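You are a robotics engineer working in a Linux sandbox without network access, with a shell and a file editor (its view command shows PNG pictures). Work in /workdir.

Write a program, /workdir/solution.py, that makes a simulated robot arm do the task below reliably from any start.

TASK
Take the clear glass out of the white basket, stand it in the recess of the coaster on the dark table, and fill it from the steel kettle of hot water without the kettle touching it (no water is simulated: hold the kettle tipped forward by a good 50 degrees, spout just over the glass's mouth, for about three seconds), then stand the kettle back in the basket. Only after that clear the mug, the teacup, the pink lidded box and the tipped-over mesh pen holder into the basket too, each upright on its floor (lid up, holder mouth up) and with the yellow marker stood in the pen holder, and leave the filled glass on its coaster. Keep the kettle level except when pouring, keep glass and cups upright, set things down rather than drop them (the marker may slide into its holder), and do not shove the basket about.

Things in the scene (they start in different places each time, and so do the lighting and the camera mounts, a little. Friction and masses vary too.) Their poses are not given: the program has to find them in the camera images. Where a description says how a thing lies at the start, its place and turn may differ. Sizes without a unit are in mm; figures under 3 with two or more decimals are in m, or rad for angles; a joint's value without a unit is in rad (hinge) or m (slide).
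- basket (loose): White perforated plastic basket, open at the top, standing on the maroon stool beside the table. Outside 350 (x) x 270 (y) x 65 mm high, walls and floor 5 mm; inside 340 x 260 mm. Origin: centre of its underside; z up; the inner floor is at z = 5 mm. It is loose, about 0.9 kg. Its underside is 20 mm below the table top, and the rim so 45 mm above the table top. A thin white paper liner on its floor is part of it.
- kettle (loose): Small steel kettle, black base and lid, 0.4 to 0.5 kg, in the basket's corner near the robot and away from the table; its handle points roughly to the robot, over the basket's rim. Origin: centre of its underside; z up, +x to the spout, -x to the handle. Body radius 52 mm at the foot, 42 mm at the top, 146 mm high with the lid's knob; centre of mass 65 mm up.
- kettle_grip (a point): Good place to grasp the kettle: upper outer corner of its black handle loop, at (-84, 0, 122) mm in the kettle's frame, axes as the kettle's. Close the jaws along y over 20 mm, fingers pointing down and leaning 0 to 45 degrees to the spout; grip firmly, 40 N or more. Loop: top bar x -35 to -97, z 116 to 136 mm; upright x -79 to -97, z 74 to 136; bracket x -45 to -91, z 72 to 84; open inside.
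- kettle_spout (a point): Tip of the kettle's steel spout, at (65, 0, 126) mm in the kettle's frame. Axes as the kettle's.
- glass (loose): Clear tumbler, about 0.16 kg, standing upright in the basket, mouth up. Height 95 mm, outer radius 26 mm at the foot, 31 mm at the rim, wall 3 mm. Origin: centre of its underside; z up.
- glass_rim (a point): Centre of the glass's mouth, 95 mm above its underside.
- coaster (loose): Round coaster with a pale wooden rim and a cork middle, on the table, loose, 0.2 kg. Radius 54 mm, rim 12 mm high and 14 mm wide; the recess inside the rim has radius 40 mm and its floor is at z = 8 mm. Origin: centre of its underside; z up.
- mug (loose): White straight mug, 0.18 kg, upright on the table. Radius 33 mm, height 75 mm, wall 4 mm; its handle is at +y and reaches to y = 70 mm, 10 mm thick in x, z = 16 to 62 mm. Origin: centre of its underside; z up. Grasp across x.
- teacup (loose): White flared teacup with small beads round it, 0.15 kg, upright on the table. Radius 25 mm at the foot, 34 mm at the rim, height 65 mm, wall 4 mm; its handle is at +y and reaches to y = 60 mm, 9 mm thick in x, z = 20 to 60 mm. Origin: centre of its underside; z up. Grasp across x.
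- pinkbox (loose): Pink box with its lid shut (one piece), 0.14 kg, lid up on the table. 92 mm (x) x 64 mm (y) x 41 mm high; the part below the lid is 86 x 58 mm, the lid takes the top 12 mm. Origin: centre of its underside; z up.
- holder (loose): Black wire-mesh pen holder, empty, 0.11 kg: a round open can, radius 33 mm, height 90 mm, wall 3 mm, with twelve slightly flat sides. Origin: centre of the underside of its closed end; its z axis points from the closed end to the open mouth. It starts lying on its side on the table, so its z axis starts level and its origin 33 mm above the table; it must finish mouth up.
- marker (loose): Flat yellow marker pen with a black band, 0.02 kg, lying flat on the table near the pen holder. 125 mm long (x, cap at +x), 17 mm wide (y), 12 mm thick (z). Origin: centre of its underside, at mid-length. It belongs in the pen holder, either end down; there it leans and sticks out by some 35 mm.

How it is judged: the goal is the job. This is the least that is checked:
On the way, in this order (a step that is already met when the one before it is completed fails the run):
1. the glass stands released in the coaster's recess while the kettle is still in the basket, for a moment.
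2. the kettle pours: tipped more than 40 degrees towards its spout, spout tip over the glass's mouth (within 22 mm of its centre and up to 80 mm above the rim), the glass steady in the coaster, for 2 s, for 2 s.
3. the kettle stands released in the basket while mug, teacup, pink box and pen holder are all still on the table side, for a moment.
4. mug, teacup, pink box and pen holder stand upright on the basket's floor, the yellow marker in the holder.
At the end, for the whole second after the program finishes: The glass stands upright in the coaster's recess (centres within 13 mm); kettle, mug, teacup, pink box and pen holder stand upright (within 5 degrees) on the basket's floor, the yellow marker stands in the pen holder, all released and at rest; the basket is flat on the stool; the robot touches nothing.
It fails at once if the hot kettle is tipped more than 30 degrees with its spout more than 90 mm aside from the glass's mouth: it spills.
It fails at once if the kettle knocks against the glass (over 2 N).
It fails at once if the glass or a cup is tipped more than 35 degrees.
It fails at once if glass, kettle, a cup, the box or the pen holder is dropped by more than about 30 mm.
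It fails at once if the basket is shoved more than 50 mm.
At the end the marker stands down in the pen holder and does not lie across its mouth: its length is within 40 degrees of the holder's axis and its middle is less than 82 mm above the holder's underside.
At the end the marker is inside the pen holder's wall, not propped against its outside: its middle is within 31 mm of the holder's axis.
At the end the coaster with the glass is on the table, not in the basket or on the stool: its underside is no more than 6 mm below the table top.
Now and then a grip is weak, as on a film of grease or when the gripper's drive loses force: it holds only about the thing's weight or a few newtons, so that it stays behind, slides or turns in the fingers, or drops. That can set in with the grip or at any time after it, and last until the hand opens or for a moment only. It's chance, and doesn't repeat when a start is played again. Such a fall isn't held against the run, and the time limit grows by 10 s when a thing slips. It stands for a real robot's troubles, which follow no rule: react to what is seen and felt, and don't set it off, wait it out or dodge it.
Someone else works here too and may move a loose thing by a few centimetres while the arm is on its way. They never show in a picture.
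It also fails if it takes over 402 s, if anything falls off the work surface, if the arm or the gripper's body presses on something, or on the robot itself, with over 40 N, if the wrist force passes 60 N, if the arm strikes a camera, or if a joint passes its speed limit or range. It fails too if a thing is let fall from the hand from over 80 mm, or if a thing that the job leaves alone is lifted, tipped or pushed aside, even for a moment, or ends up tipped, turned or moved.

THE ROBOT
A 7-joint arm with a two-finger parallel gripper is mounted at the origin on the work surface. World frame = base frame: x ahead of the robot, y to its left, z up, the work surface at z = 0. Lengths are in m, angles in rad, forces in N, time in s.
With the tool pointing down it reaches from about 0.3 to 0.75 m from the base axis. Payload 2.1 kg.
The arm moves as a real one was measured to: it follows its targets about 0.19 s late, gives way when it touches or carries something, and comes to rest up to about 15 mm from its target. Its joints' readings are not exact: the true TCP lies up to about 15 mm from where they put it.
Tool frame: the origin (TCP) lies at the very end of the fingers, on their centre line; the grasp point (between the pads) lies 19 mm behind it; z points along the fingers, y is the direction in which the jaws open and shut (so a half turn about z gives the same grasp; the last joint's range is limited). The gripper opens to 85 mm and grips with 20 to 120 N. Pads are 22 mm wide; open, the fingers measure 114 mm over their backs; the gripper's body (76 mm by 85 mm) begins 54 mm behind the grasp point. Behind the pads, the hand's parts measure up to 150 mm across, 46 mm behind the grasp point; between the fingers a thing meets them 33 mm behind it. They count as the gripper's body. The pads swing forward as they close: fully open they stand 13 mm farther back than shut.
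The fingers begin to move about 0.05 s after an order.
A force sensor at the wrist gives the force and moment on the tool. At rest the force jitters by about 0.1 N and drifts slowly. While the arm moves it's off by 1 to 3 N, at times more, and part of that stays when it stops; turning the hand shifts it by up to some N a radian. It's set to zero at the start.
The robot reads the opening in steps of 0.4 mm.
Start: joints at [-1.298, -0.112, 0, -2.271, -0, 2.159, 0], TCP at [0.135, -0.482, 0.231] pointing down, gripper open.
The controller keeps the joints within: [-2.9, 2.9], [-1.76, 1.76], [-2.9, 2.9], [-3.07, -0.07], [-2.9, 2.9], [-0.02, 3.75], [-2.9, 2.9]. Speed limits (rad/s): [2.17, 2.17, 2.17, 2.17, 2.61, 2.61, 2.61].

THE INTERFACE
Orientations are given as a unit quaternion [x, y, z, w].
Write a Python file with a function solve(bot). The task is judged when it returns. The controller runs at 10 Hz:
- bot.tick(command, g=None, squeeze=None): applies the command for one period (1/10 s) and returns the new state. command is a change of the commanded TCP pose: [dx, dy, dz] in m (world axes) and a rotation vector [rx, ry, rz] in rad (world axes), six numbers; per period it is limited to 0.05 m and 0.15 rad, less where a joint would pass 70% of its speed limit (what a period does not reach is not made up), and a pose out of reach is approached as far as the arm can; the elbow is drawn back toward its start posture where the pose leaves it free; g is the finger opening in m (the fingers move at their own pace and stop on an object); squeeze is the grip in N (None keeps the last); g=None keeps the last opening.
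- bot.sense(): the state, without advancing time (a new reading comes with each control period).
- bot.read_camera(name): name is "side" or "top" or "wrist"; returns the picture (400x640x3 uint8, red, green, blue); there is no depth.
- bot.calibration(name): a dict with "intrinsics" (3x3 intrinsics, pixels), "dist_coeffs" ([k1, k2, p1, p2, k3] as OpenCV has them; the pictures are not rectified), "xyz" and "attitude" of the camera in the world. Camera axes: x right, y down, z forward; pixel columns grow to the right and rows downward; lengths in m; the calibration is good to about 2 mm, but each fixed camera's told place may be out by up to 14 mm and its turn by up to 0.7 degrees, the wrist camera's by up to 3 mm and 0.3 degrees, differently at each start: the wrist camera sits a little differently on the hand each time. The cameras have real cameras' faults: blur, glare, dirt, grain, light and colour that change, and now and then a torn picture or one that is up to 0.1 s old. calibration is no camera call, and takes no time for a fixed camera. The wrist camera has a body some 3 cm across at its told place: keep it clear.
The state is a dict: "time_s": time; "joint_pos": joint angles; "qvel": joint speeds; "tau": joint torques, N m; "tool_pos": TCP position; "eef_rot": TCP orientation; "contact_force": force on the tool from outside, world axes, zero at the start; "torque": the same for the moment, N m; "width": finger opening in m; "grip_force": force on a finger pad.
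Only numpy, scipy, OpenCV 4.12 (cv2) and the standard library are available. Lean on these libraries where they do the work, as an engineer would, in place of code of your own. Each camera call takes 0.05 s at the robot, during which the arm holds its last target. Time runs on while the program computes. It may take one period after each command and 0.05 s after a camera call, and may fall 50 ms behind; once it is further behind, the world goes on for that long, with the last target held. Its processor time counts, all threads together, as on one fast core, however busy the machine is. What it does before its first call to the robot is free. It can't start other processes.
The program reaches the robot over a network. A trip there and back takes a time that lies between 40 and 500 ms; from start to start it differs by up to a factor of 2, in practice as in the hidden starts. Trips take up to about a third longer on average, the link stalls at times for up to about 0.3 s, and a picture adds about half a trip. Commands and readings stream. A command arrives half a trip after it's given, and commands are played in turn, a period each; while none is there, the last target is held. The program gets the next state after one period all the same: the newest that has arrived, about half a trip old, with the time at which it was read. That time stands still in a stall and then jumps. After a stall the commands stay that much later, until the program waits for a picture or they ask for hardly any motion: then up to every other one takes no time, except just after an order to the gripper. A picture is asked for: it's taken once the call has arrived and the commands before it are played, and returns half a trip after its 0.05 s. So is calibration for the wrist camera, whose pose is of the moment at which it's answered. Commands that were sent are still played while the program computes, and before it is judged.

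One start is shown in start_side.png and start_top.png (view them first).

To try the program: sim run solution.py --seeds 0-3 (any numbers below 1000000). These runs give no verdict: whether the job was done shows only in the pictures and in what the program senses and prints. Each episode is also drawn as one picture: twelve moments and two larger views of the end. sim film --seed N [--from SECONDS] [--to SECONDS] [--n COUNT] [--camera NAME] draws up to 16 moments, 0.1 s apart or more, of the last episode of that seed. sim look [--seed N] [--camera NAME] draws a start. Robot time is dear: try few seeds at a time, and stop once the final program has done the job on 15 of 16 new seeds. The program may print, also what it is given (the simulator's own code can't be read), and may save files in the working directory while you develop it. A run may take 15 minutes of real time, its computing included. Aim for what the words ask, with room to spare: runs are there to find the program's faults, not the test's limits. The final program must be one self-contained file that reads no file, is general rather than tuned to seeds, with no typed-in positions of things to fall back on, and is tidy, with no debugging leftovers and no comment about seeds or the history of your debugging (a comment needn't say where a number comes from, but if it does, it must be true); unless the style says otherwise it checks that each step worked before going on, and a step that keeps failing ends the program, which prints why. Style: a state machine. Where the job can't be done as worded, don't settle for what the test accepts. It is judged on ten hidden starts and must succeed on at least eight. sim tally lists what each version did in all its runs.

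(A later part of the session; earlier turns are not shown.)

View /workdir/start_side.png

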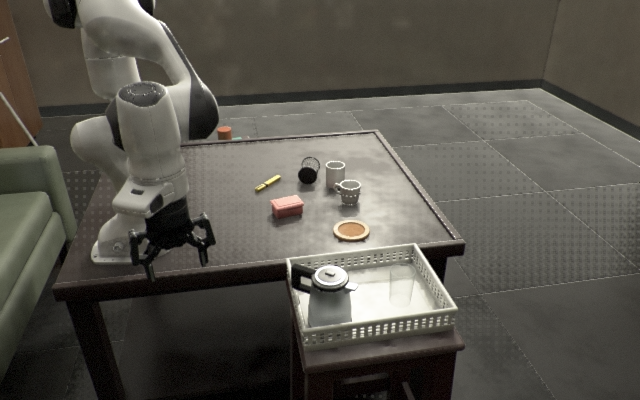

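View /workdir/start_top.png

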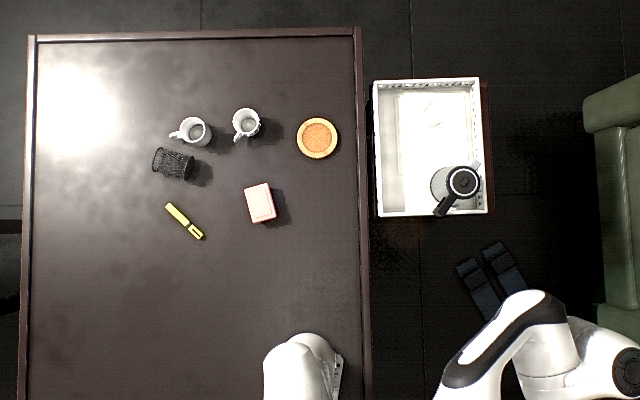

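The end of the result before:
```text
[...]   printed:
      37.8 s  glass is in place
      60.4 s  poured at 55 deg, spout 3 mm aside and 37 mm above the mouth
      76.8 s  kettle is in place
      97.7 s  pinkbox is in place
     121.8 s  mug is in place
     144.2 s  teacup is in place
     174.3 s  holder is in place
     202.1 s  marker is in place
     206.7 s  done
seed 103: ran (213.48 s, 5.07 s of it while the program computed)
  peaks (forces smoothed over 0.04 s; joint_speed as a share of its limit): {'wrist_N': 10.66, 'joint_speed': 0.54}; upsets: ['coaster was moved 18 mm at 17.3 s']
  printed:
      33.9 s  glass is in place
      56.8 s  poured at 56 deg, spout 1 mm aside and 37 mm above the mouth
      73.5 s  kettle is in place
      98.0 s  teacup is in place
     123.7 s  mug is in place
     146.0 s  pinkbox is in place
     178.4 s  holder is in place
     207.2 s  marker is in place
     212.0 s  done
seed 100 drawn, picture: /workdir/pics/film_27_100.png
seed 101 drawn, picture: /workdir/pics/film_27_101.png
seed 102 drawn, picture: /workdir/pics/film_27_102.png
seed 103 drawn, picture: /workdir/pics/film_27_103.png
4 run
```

```bash
cd /workdir/dev; python3 ends.py ../pics/film_27_*.png; cat ends.py
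```

View /workdir/dev/b.png

```text
from util import *
mont([cv2.imread(f)[675:] for f in sys.argv[1:]],2,'b.png',.8)
```

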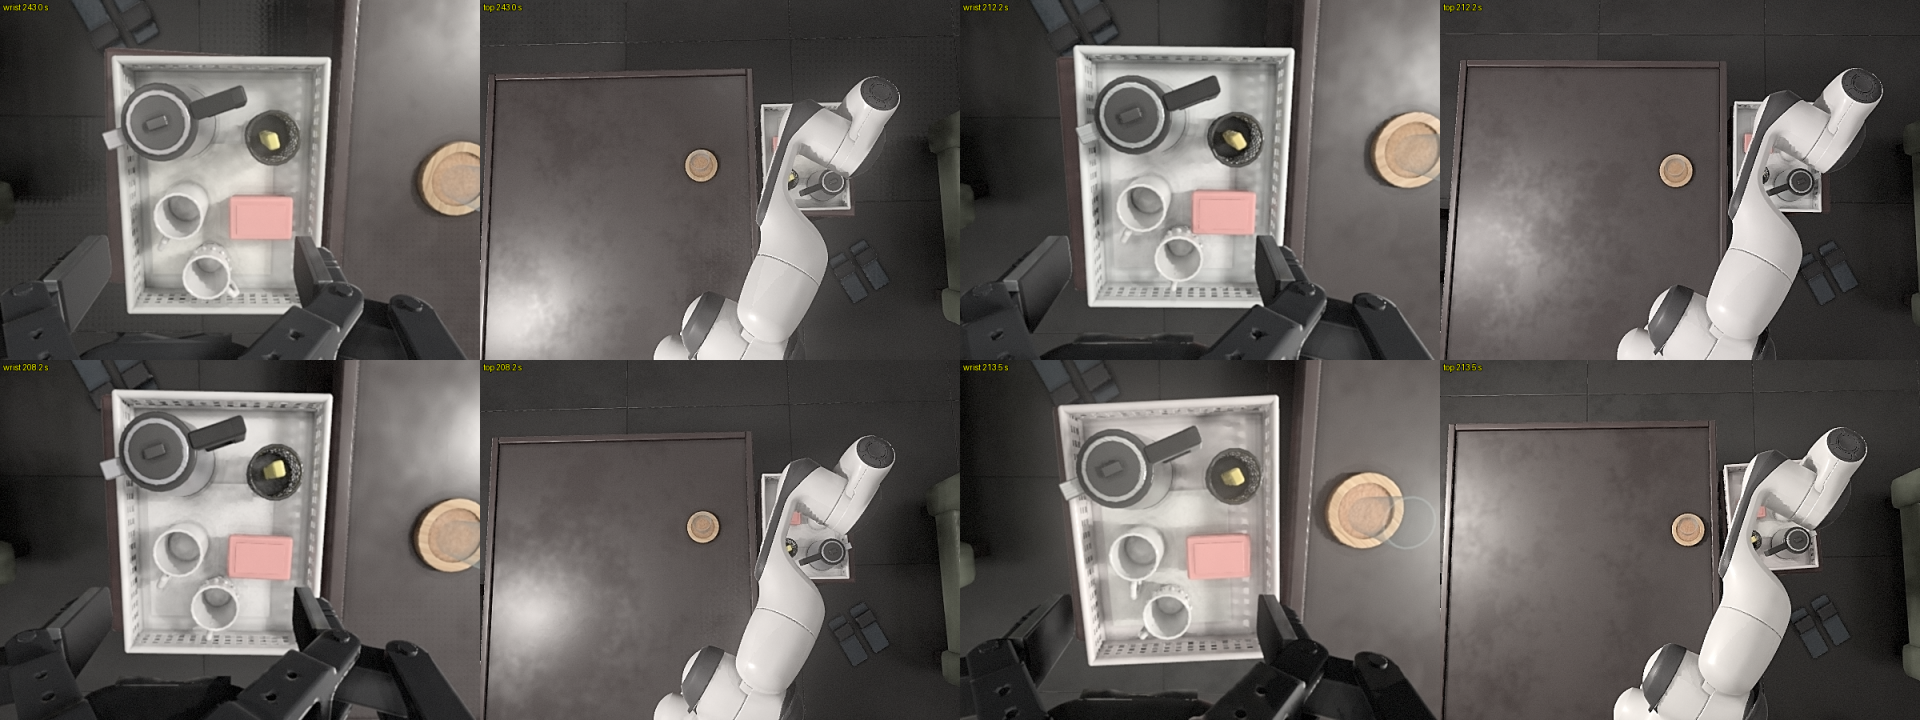

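```bash
cd /workdir; sim run solution.py --seeds 104-107; cd dev; python3 ends.py ../pics/film_*_10[4-7].png
```

View /workdir/dev/b.png

```text
seed 104: ran (255.76 s, 7.38 s of it while the program computed)
  peaks (forces smoothed over 0.04 s; joint_speed as a share of its limit): {'wrist_N': 8.8, 'joint_speed': 0.48}
  printed:
      37.5 s  glass is in place
      61.6 s  poured at 55 deg, spout 2 mm aside and 37 mm above the mouth
      79.6 s  kettle is in place
     107.2 s  mug is in place
     131.0 s  pinkbox is in place
     157.7 s  teacup is in place
     208.2 s  holder is in place
     223.4 s  marker, LIFT: the grip is weak, 0 N
     249.4 s  marker is in place
     254.2 s  done
seed 105: ran (234.33 s, 6.44 s of it while the program computed)
  peaks (forces smoothed over 0.04 s; joint_speed as a share of its limit): {'wrist_N': 10.15, 'joint_speed': 0.49}; upsets: ['coaster was moved 29 mm at 27.5 s']
  printed:
      38.1 s  glass is in place
      63.5 s  poured at 55 deg, spout 4 mm aside and 38 mm above the mouth
      79.4 s  kettle is in place
     103.6 s  teacup is in place
     129.6 s  mug is in place
     153.4 s  pinkbox is in place
     200.2 s  holder is in place
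     227.9 s  marker is in place
     232.9 s  done
seed 106: ran (215.37 s, 5.05 s of it while the program computed)
  peaks (forces smoothed over 0.04 s; joint_speed as a share of its limit): {'wrist_N': 9.27, 'joint_speed': 0.52}
  printed:
      35.9 s  glass is in place
      60.6 s  poured at 55 deg, spout 2 mm aside and 36 mm above the mouth
      78.2 s  kettle is in place
     101.4 s  mug is in place
     126.2 s  pinkbox is in place
     151.2 s  teacup is in place
     181.1 s  holder is in place
     209.1 s  marker is in place
     213.8 s  done
seed 107: ran (208.47 s, 6.58 s of it while the program computed)
  peaks (forces smoothed over 0.04 s; joint_speed as a share of its limit): {'wrist_N': 9.59, 'joint_speed': 0.51}
  printed:
      34.9 s  glass is in place
      57.9 s  poured at 56 deg, spout 1 mm aside and 37 mm above the mouth
      73.2 s  kettle is in place
      94.9 s  teacup is in place
     118.5 s  mug is in place
     143.5 s  pinkbox is in place
     174.4 s  holder is in place
     202.1 s  marker is in place
     206.9 s  done
seed 104 drawn, picture: /workdir/pics/film_31_104.png
seed 105 drawn, picture: /workdir/pics/film_31_105.png
seed 106 drawn, picture: /workdir/pics/film_31_106.png
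seed 107 drawn, picture: /workdir/pics/film_31_107.png
4 run
```

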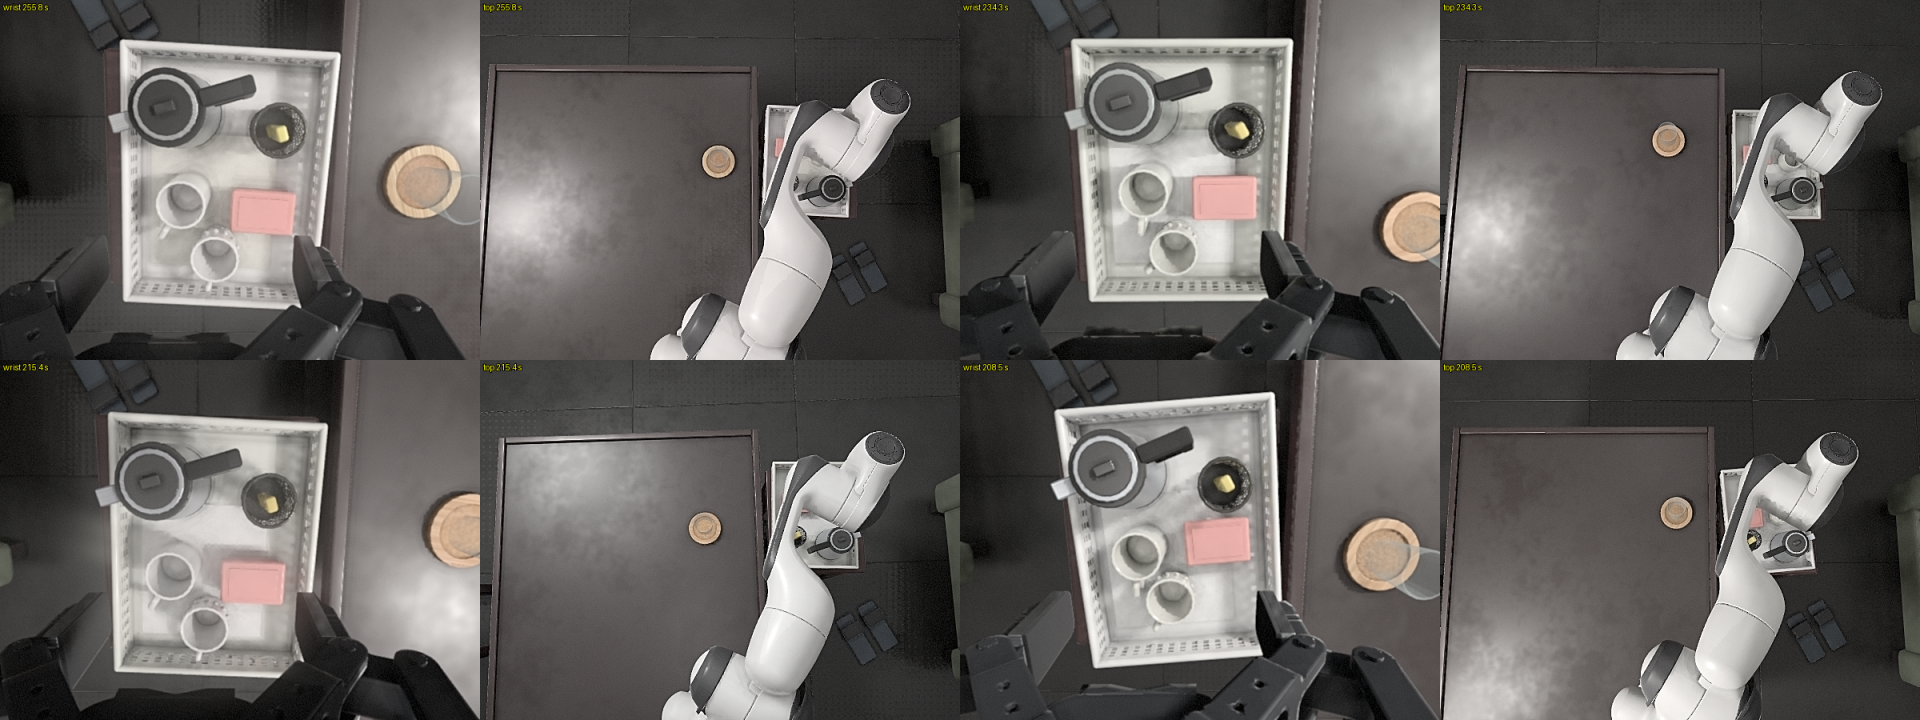

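```bash
cd /workdir; sim run solution.py --seeds 108-111; cd dev; python3 ends.py ../pics/film_*_10[89].png ../pics/film_*_11[01].png
```

View /workdir/dev/b.png

```text
seed 108: ran (223.78 s, 4.96 s of it while the program computed)
  peaks (forces smoothed over 0.04 s; joint_speed as a share of its limit): {'wrist_N': 9.3, 'joint_speed': 0.51}; upsets: ['coaster was moved 27 mm at 26.2 s']
  printed:
      38.7 s  glass is in place
      62.7 s  poured at 56 deg, spout 1 mm aside and 37 mm above the mouth
      80.2 s  kettle is in place
     106.1 s  mug is in place
     131.7 s  pinkbox is in place
     155.6 s  teacup is in place
     188.4 s  holder is in place
     217.3 s  marker is in place
     222.2 s  done
seed 109: ran (228.09 s, 6.36 s of it while the program computed)
  peaks (forces smoothed over 0.04 s; joint_speed as a share of its limit): {'wrist_N': 9.2, 'joint_speed': 0.53}
  printed:
      37.2 s  glass is in place
      59.6 s  poured at 55 deg, spout 3 mm aside and 37 mm above the mouth
      76.1 s  kettle is in place
      98.8 s  teacup is in place
     107.3 s  mug, GRASP: the grip is weak, 27 N
     129.2 s  mug is in place
     153.1 s  pinkbox is in place
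     182.8 s  holder is in place
     197.5 s  marker, LIFT: the grip is weak, 18 N
     221.8 s  marker is in place
     226.6 s  done
seed 110: ran (213.85 s, 5.97 s of it while the program computed)
  peaks (forces smoothed over 0.04 s; joint_speed as a share of its limit): {'wrist_N': 9.73, 'joint_speed': 0.54}
  printed:
      34.8 s  glass is in place
      57.9 s  poured at 56 deg, spout 1 mm aside and 37 mm above the mouth
      73.3 s  kettle is in place
      81.5 s  pinkbox, GRASP: the grip is weak, 10 N
     101.9 s  pinkbox is in place
     124.3 s  teacup is in place
     151.9 s  mug is in place
     180.7 s  holder is in place
     207.6 s  marker is in place
     212.4 s  done
seed 111: ran (238.23 s, 6.5 s of it while the program computed)
  peaks (forces smoothed over 0.04 s; joint_speed as a share of its limit): {'wrist_N': 9.3, 'joint_speed': 0.49}
  printed:
      36.4 s  glass is in place
      60.2 s  poured at 55 deg, spout 2 mm aside and 35 mm above the mouth
      77.8 s  kettle is in place
     102.8 s  teacup is in place
     125.8 s  pinkbox is in place
     154.4 s  mug is in place
     203.6 s  holder is in place
     231.6 s  marker is in place
     236.7 s  done
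seed 108 drawn, picture: /workdir/pics/film_35_108.png
seed 109 drawn, picture: /workdir/pics/film_35_109.png
seed 110 drawn, picture: /workdir/pics/film_35_110.png
seed 111 drawn, picture: /workdir/pics/film_35_111.png
4 run
```

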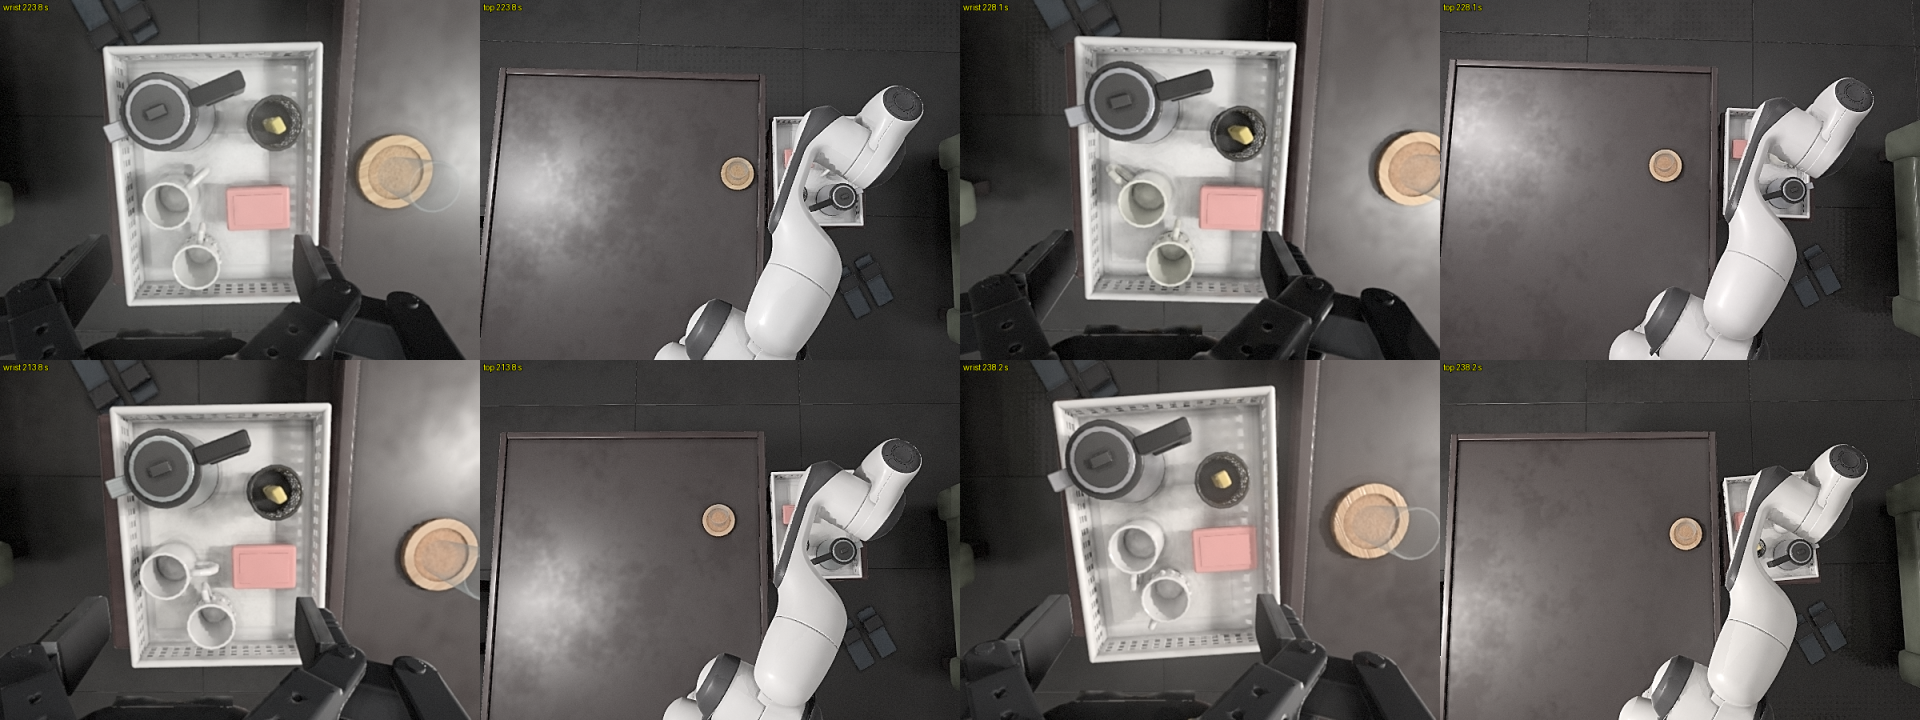

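```bash
cd /workdir; sim run solution.py --seeds 112-115; sim tally | tail -3; cd dev; python3 ends.py ../pics/film_*_11[2-5].png
```

View /workdir/dev/b.png

```text
seed 112: ran (222.66 s, 4.55 s of it while the program computed)
  peaks (forces smoothed over 0.04 s; joint_speed as a share of its limit): {'wrist_N': 10.17, 'joint_speed': 0.53}
  printed:
      34.6 s  glass is in place
      58.5 s  poured at 55 deg, spout 4 mm aside and 35 mm above the mouth
      75.6 s  kettle is in place
      97.3 s  pinkbox is in place
     124.0 s  teacup is in place
     132.3 s  mug, GRASP: the grip is weak, 8 N
     155.5 s  mug is in place
     187.6 s  holder is in place
     216.3 s  marker is in place
     221.1 s  done
seed 113: ran (209.29 s, 5.1 s of it while the program computed)
  peaks (forces smoothed over 0.04 s; joint_speed as a share of its limit): {'wrist_N': 10.06, 'joint_speed': 0.53}
  printed:
      35.6 s  glass is in place
      59.6 s  poured at 56 deg, spout 1 mm aside and 37 mm above the mouth
      75.3 s  kettle is in place
     100.0 s  teacup is in place
     123.9 s  pinkbox is in place
     146.3 s  mug is in place
     176.4 s  holder is in place
     202.8 s  marker is in place
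     207.8 s  done
seed 114: ran (258.16 s, 6.34 s of it while the program computed)
  peaks (forces smoothed over 0.04 s; joint_speed as a share of its limit): {'wrist_N': 11.24, 'joint_speed': 0.48}
  printed:
      36.3 s  glass is in place
      49.3 s  the kettle is slipping; putting it down to take a new grip
      69.6 s  kettle, LIFT: the grip is weak, 28 N
      96.2 s  poured at 56 deg, spout 1 mm aside and 37 mm above the mouth
     112.7 s  kettle is in place
     135.6 s  teacup is in place
     158.0 s  mug is in place
     180.6 s  pinkbox is in place
     225.5 s  holder is in place
     251.8 s  marker is in place
     256.7 s  done
seed 115: ran (258.42 s, 5.01 s of it while the program computed)
  peaks (forces smoothed over 0.04 s; joint_speed as a share of its limit): {'wrist_N': 11.64, 'joint_speed': 0.49}
  printed:
      25.0 s  glass, GRASP: the grip is weak, 25 N
      47.0 s  glass is in place
      72.0 s  poured at 55 deg, spout 4 mm aside and 37 mm above the mouth
      89.1 s  kettle is in place
     114.5 s  mug is in place
     139.8 s  teacup is in place
     148.6 s  pinkbox, GRASP: the grip is weak, 29 N
     172.4 s  pinkbox is in place
     223.9 s  holder is in place
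     251.7 s  marker is in place
     256.8 s  done
seed 112 drawn, picture: /workdir/pics/film_39_112.png
seed 113 drawn, picture: /workdir/pics/film_39_113.png
seed 114 drawn, picture: /workdir/pics/film_39_114.png
seed 115 drawn, picture: /workdir/pics/film_39_115.png
4 run
version 7, dev/injected.py: 2 runs, on seeds 6-7; peak wrist force 40 N, highest fall 167 mm, largest shift of a thing to be left alone 1 mm
version 8, dev/logged.py: 4 runs, on seeds 8-11; peak wrist force 11 N, highest fall 6 mm, largest shift of a thing to be left alone 0 mm
version 9, solution.py as it stands: 16 runs, on seeds 100-115; peak wrist force 12 N, highest fall 9 mm, largest shift of a thing to be left alone 0 mm
```

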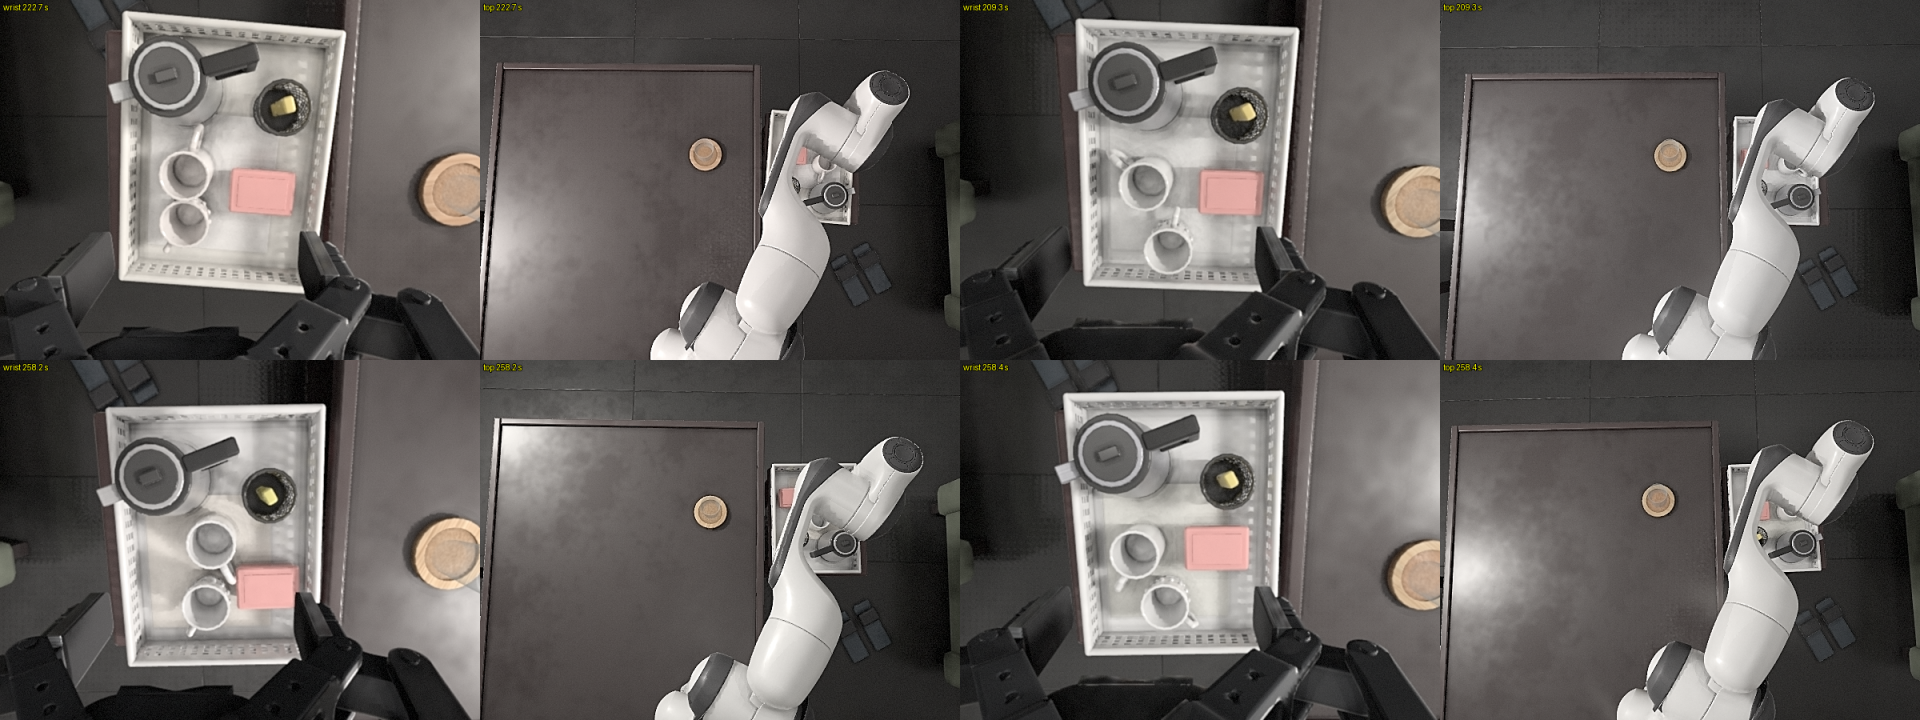

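```bash
cd /workdir; sim film --seed 114 --from 43 --to 100 --n 16 --camera side; sim film --seed 115 --from 63 --to 76 --n 9 --camera side; ls -t pics | head -3
```

```text
picture: /workdir/pics/part_0_114.png
picture: /workdir/pics/part_1_115.png
part_1_115.png
part_0_114.png
film_39_115.png
```

View /workdir/pics/part_0_114.png

View /workdir/pics/part_1_115.png

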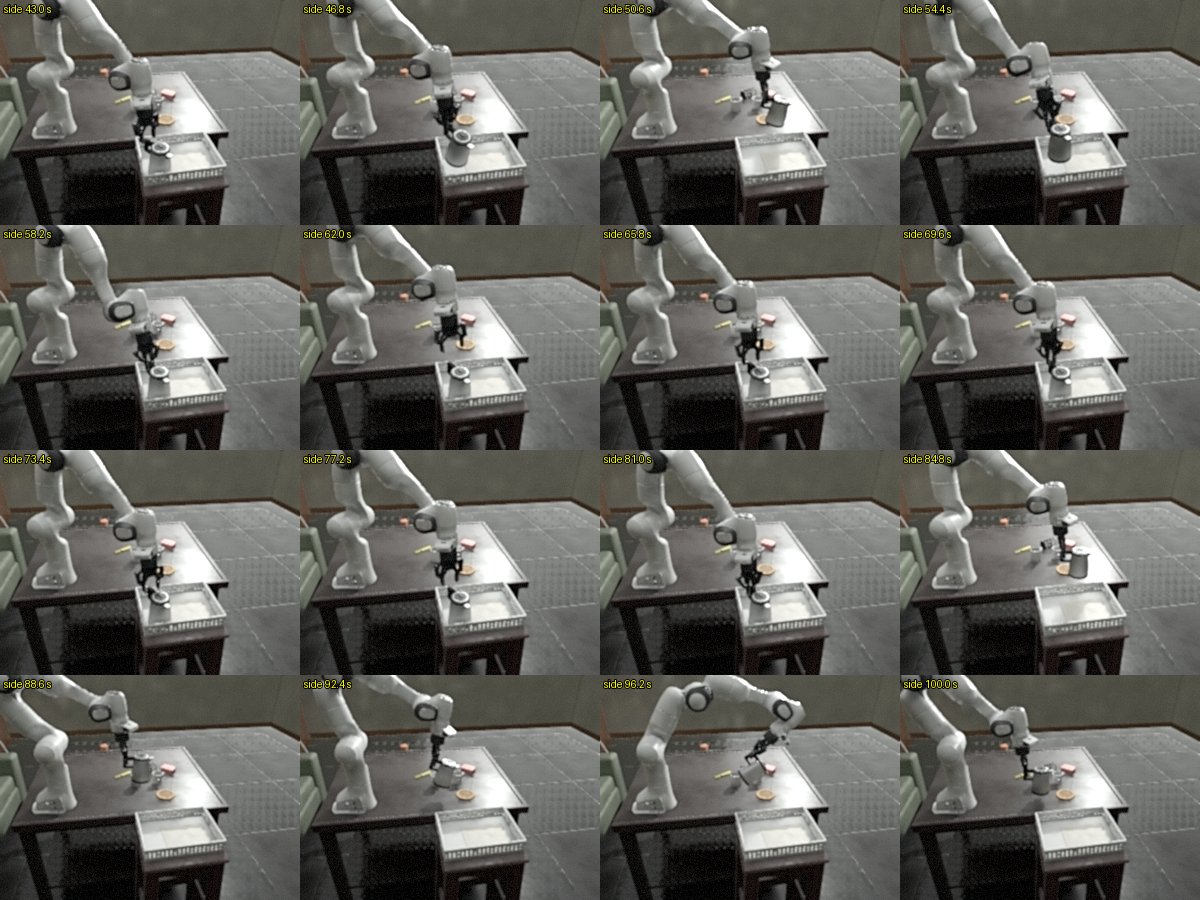

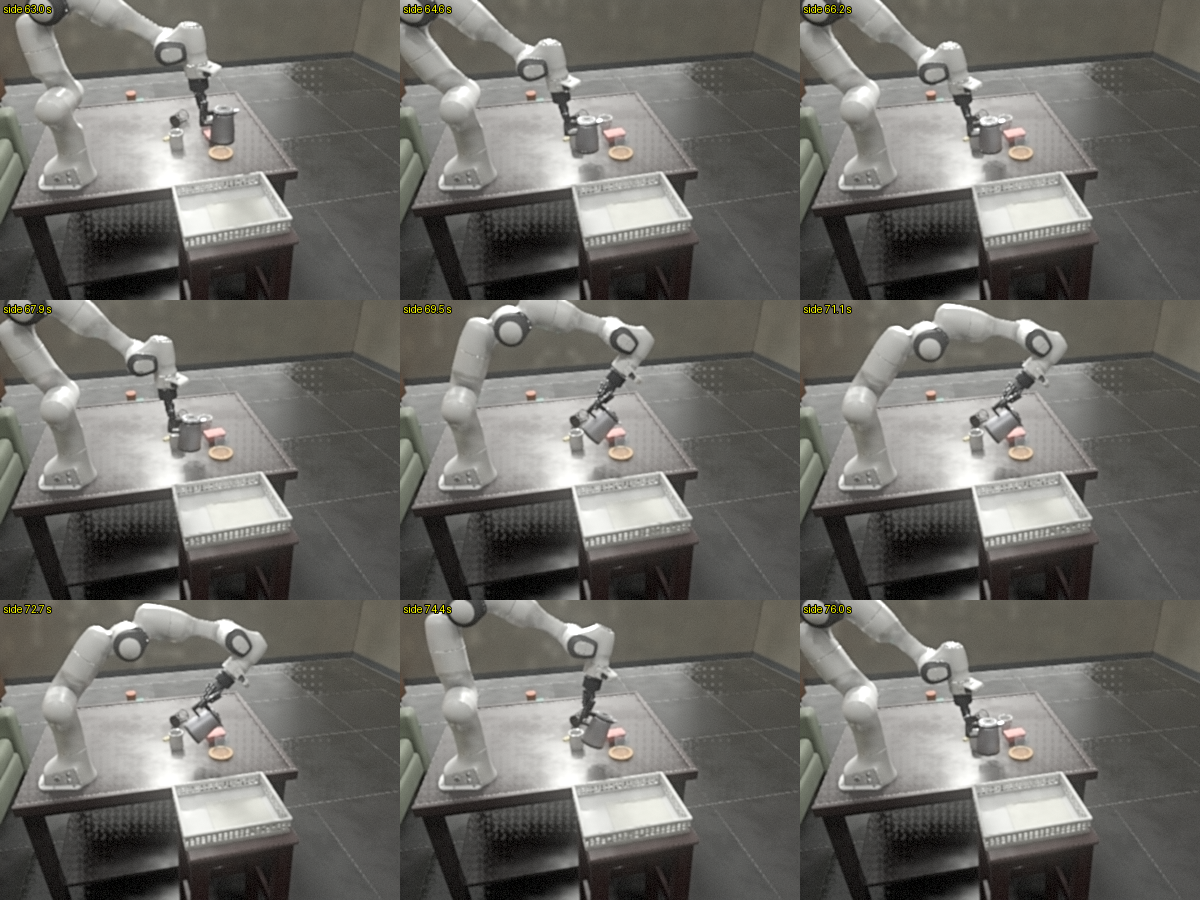

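```bash
cd /workdir; grep -niE "seed|debug|open\(|pickle|todo|print\(" solution.py; grep -E "^(import|from) " solution.py; wc -l solution.py; sim tally | tail -1
```

```text
1377:        print(f"{self.arm.state['time_s']:6.1f} s  {text}")
import itertools
from collections import Counter
from dataclasses import dataclass
from enum import Enum, auto
from functools import cached_property, lru_cache
import cv2
import numpy as np
from scipy import ndimage
from scipy.spatial import cKDTree
from scipy.spatial.transform import Rotation
1766 solution.py
version 9, solution.py as it stands: 16 runs, on seeds 100-115; peak wrist force 12 N, highest fall 9 mm, largest shift of a thing to be left alone 0 mm
```

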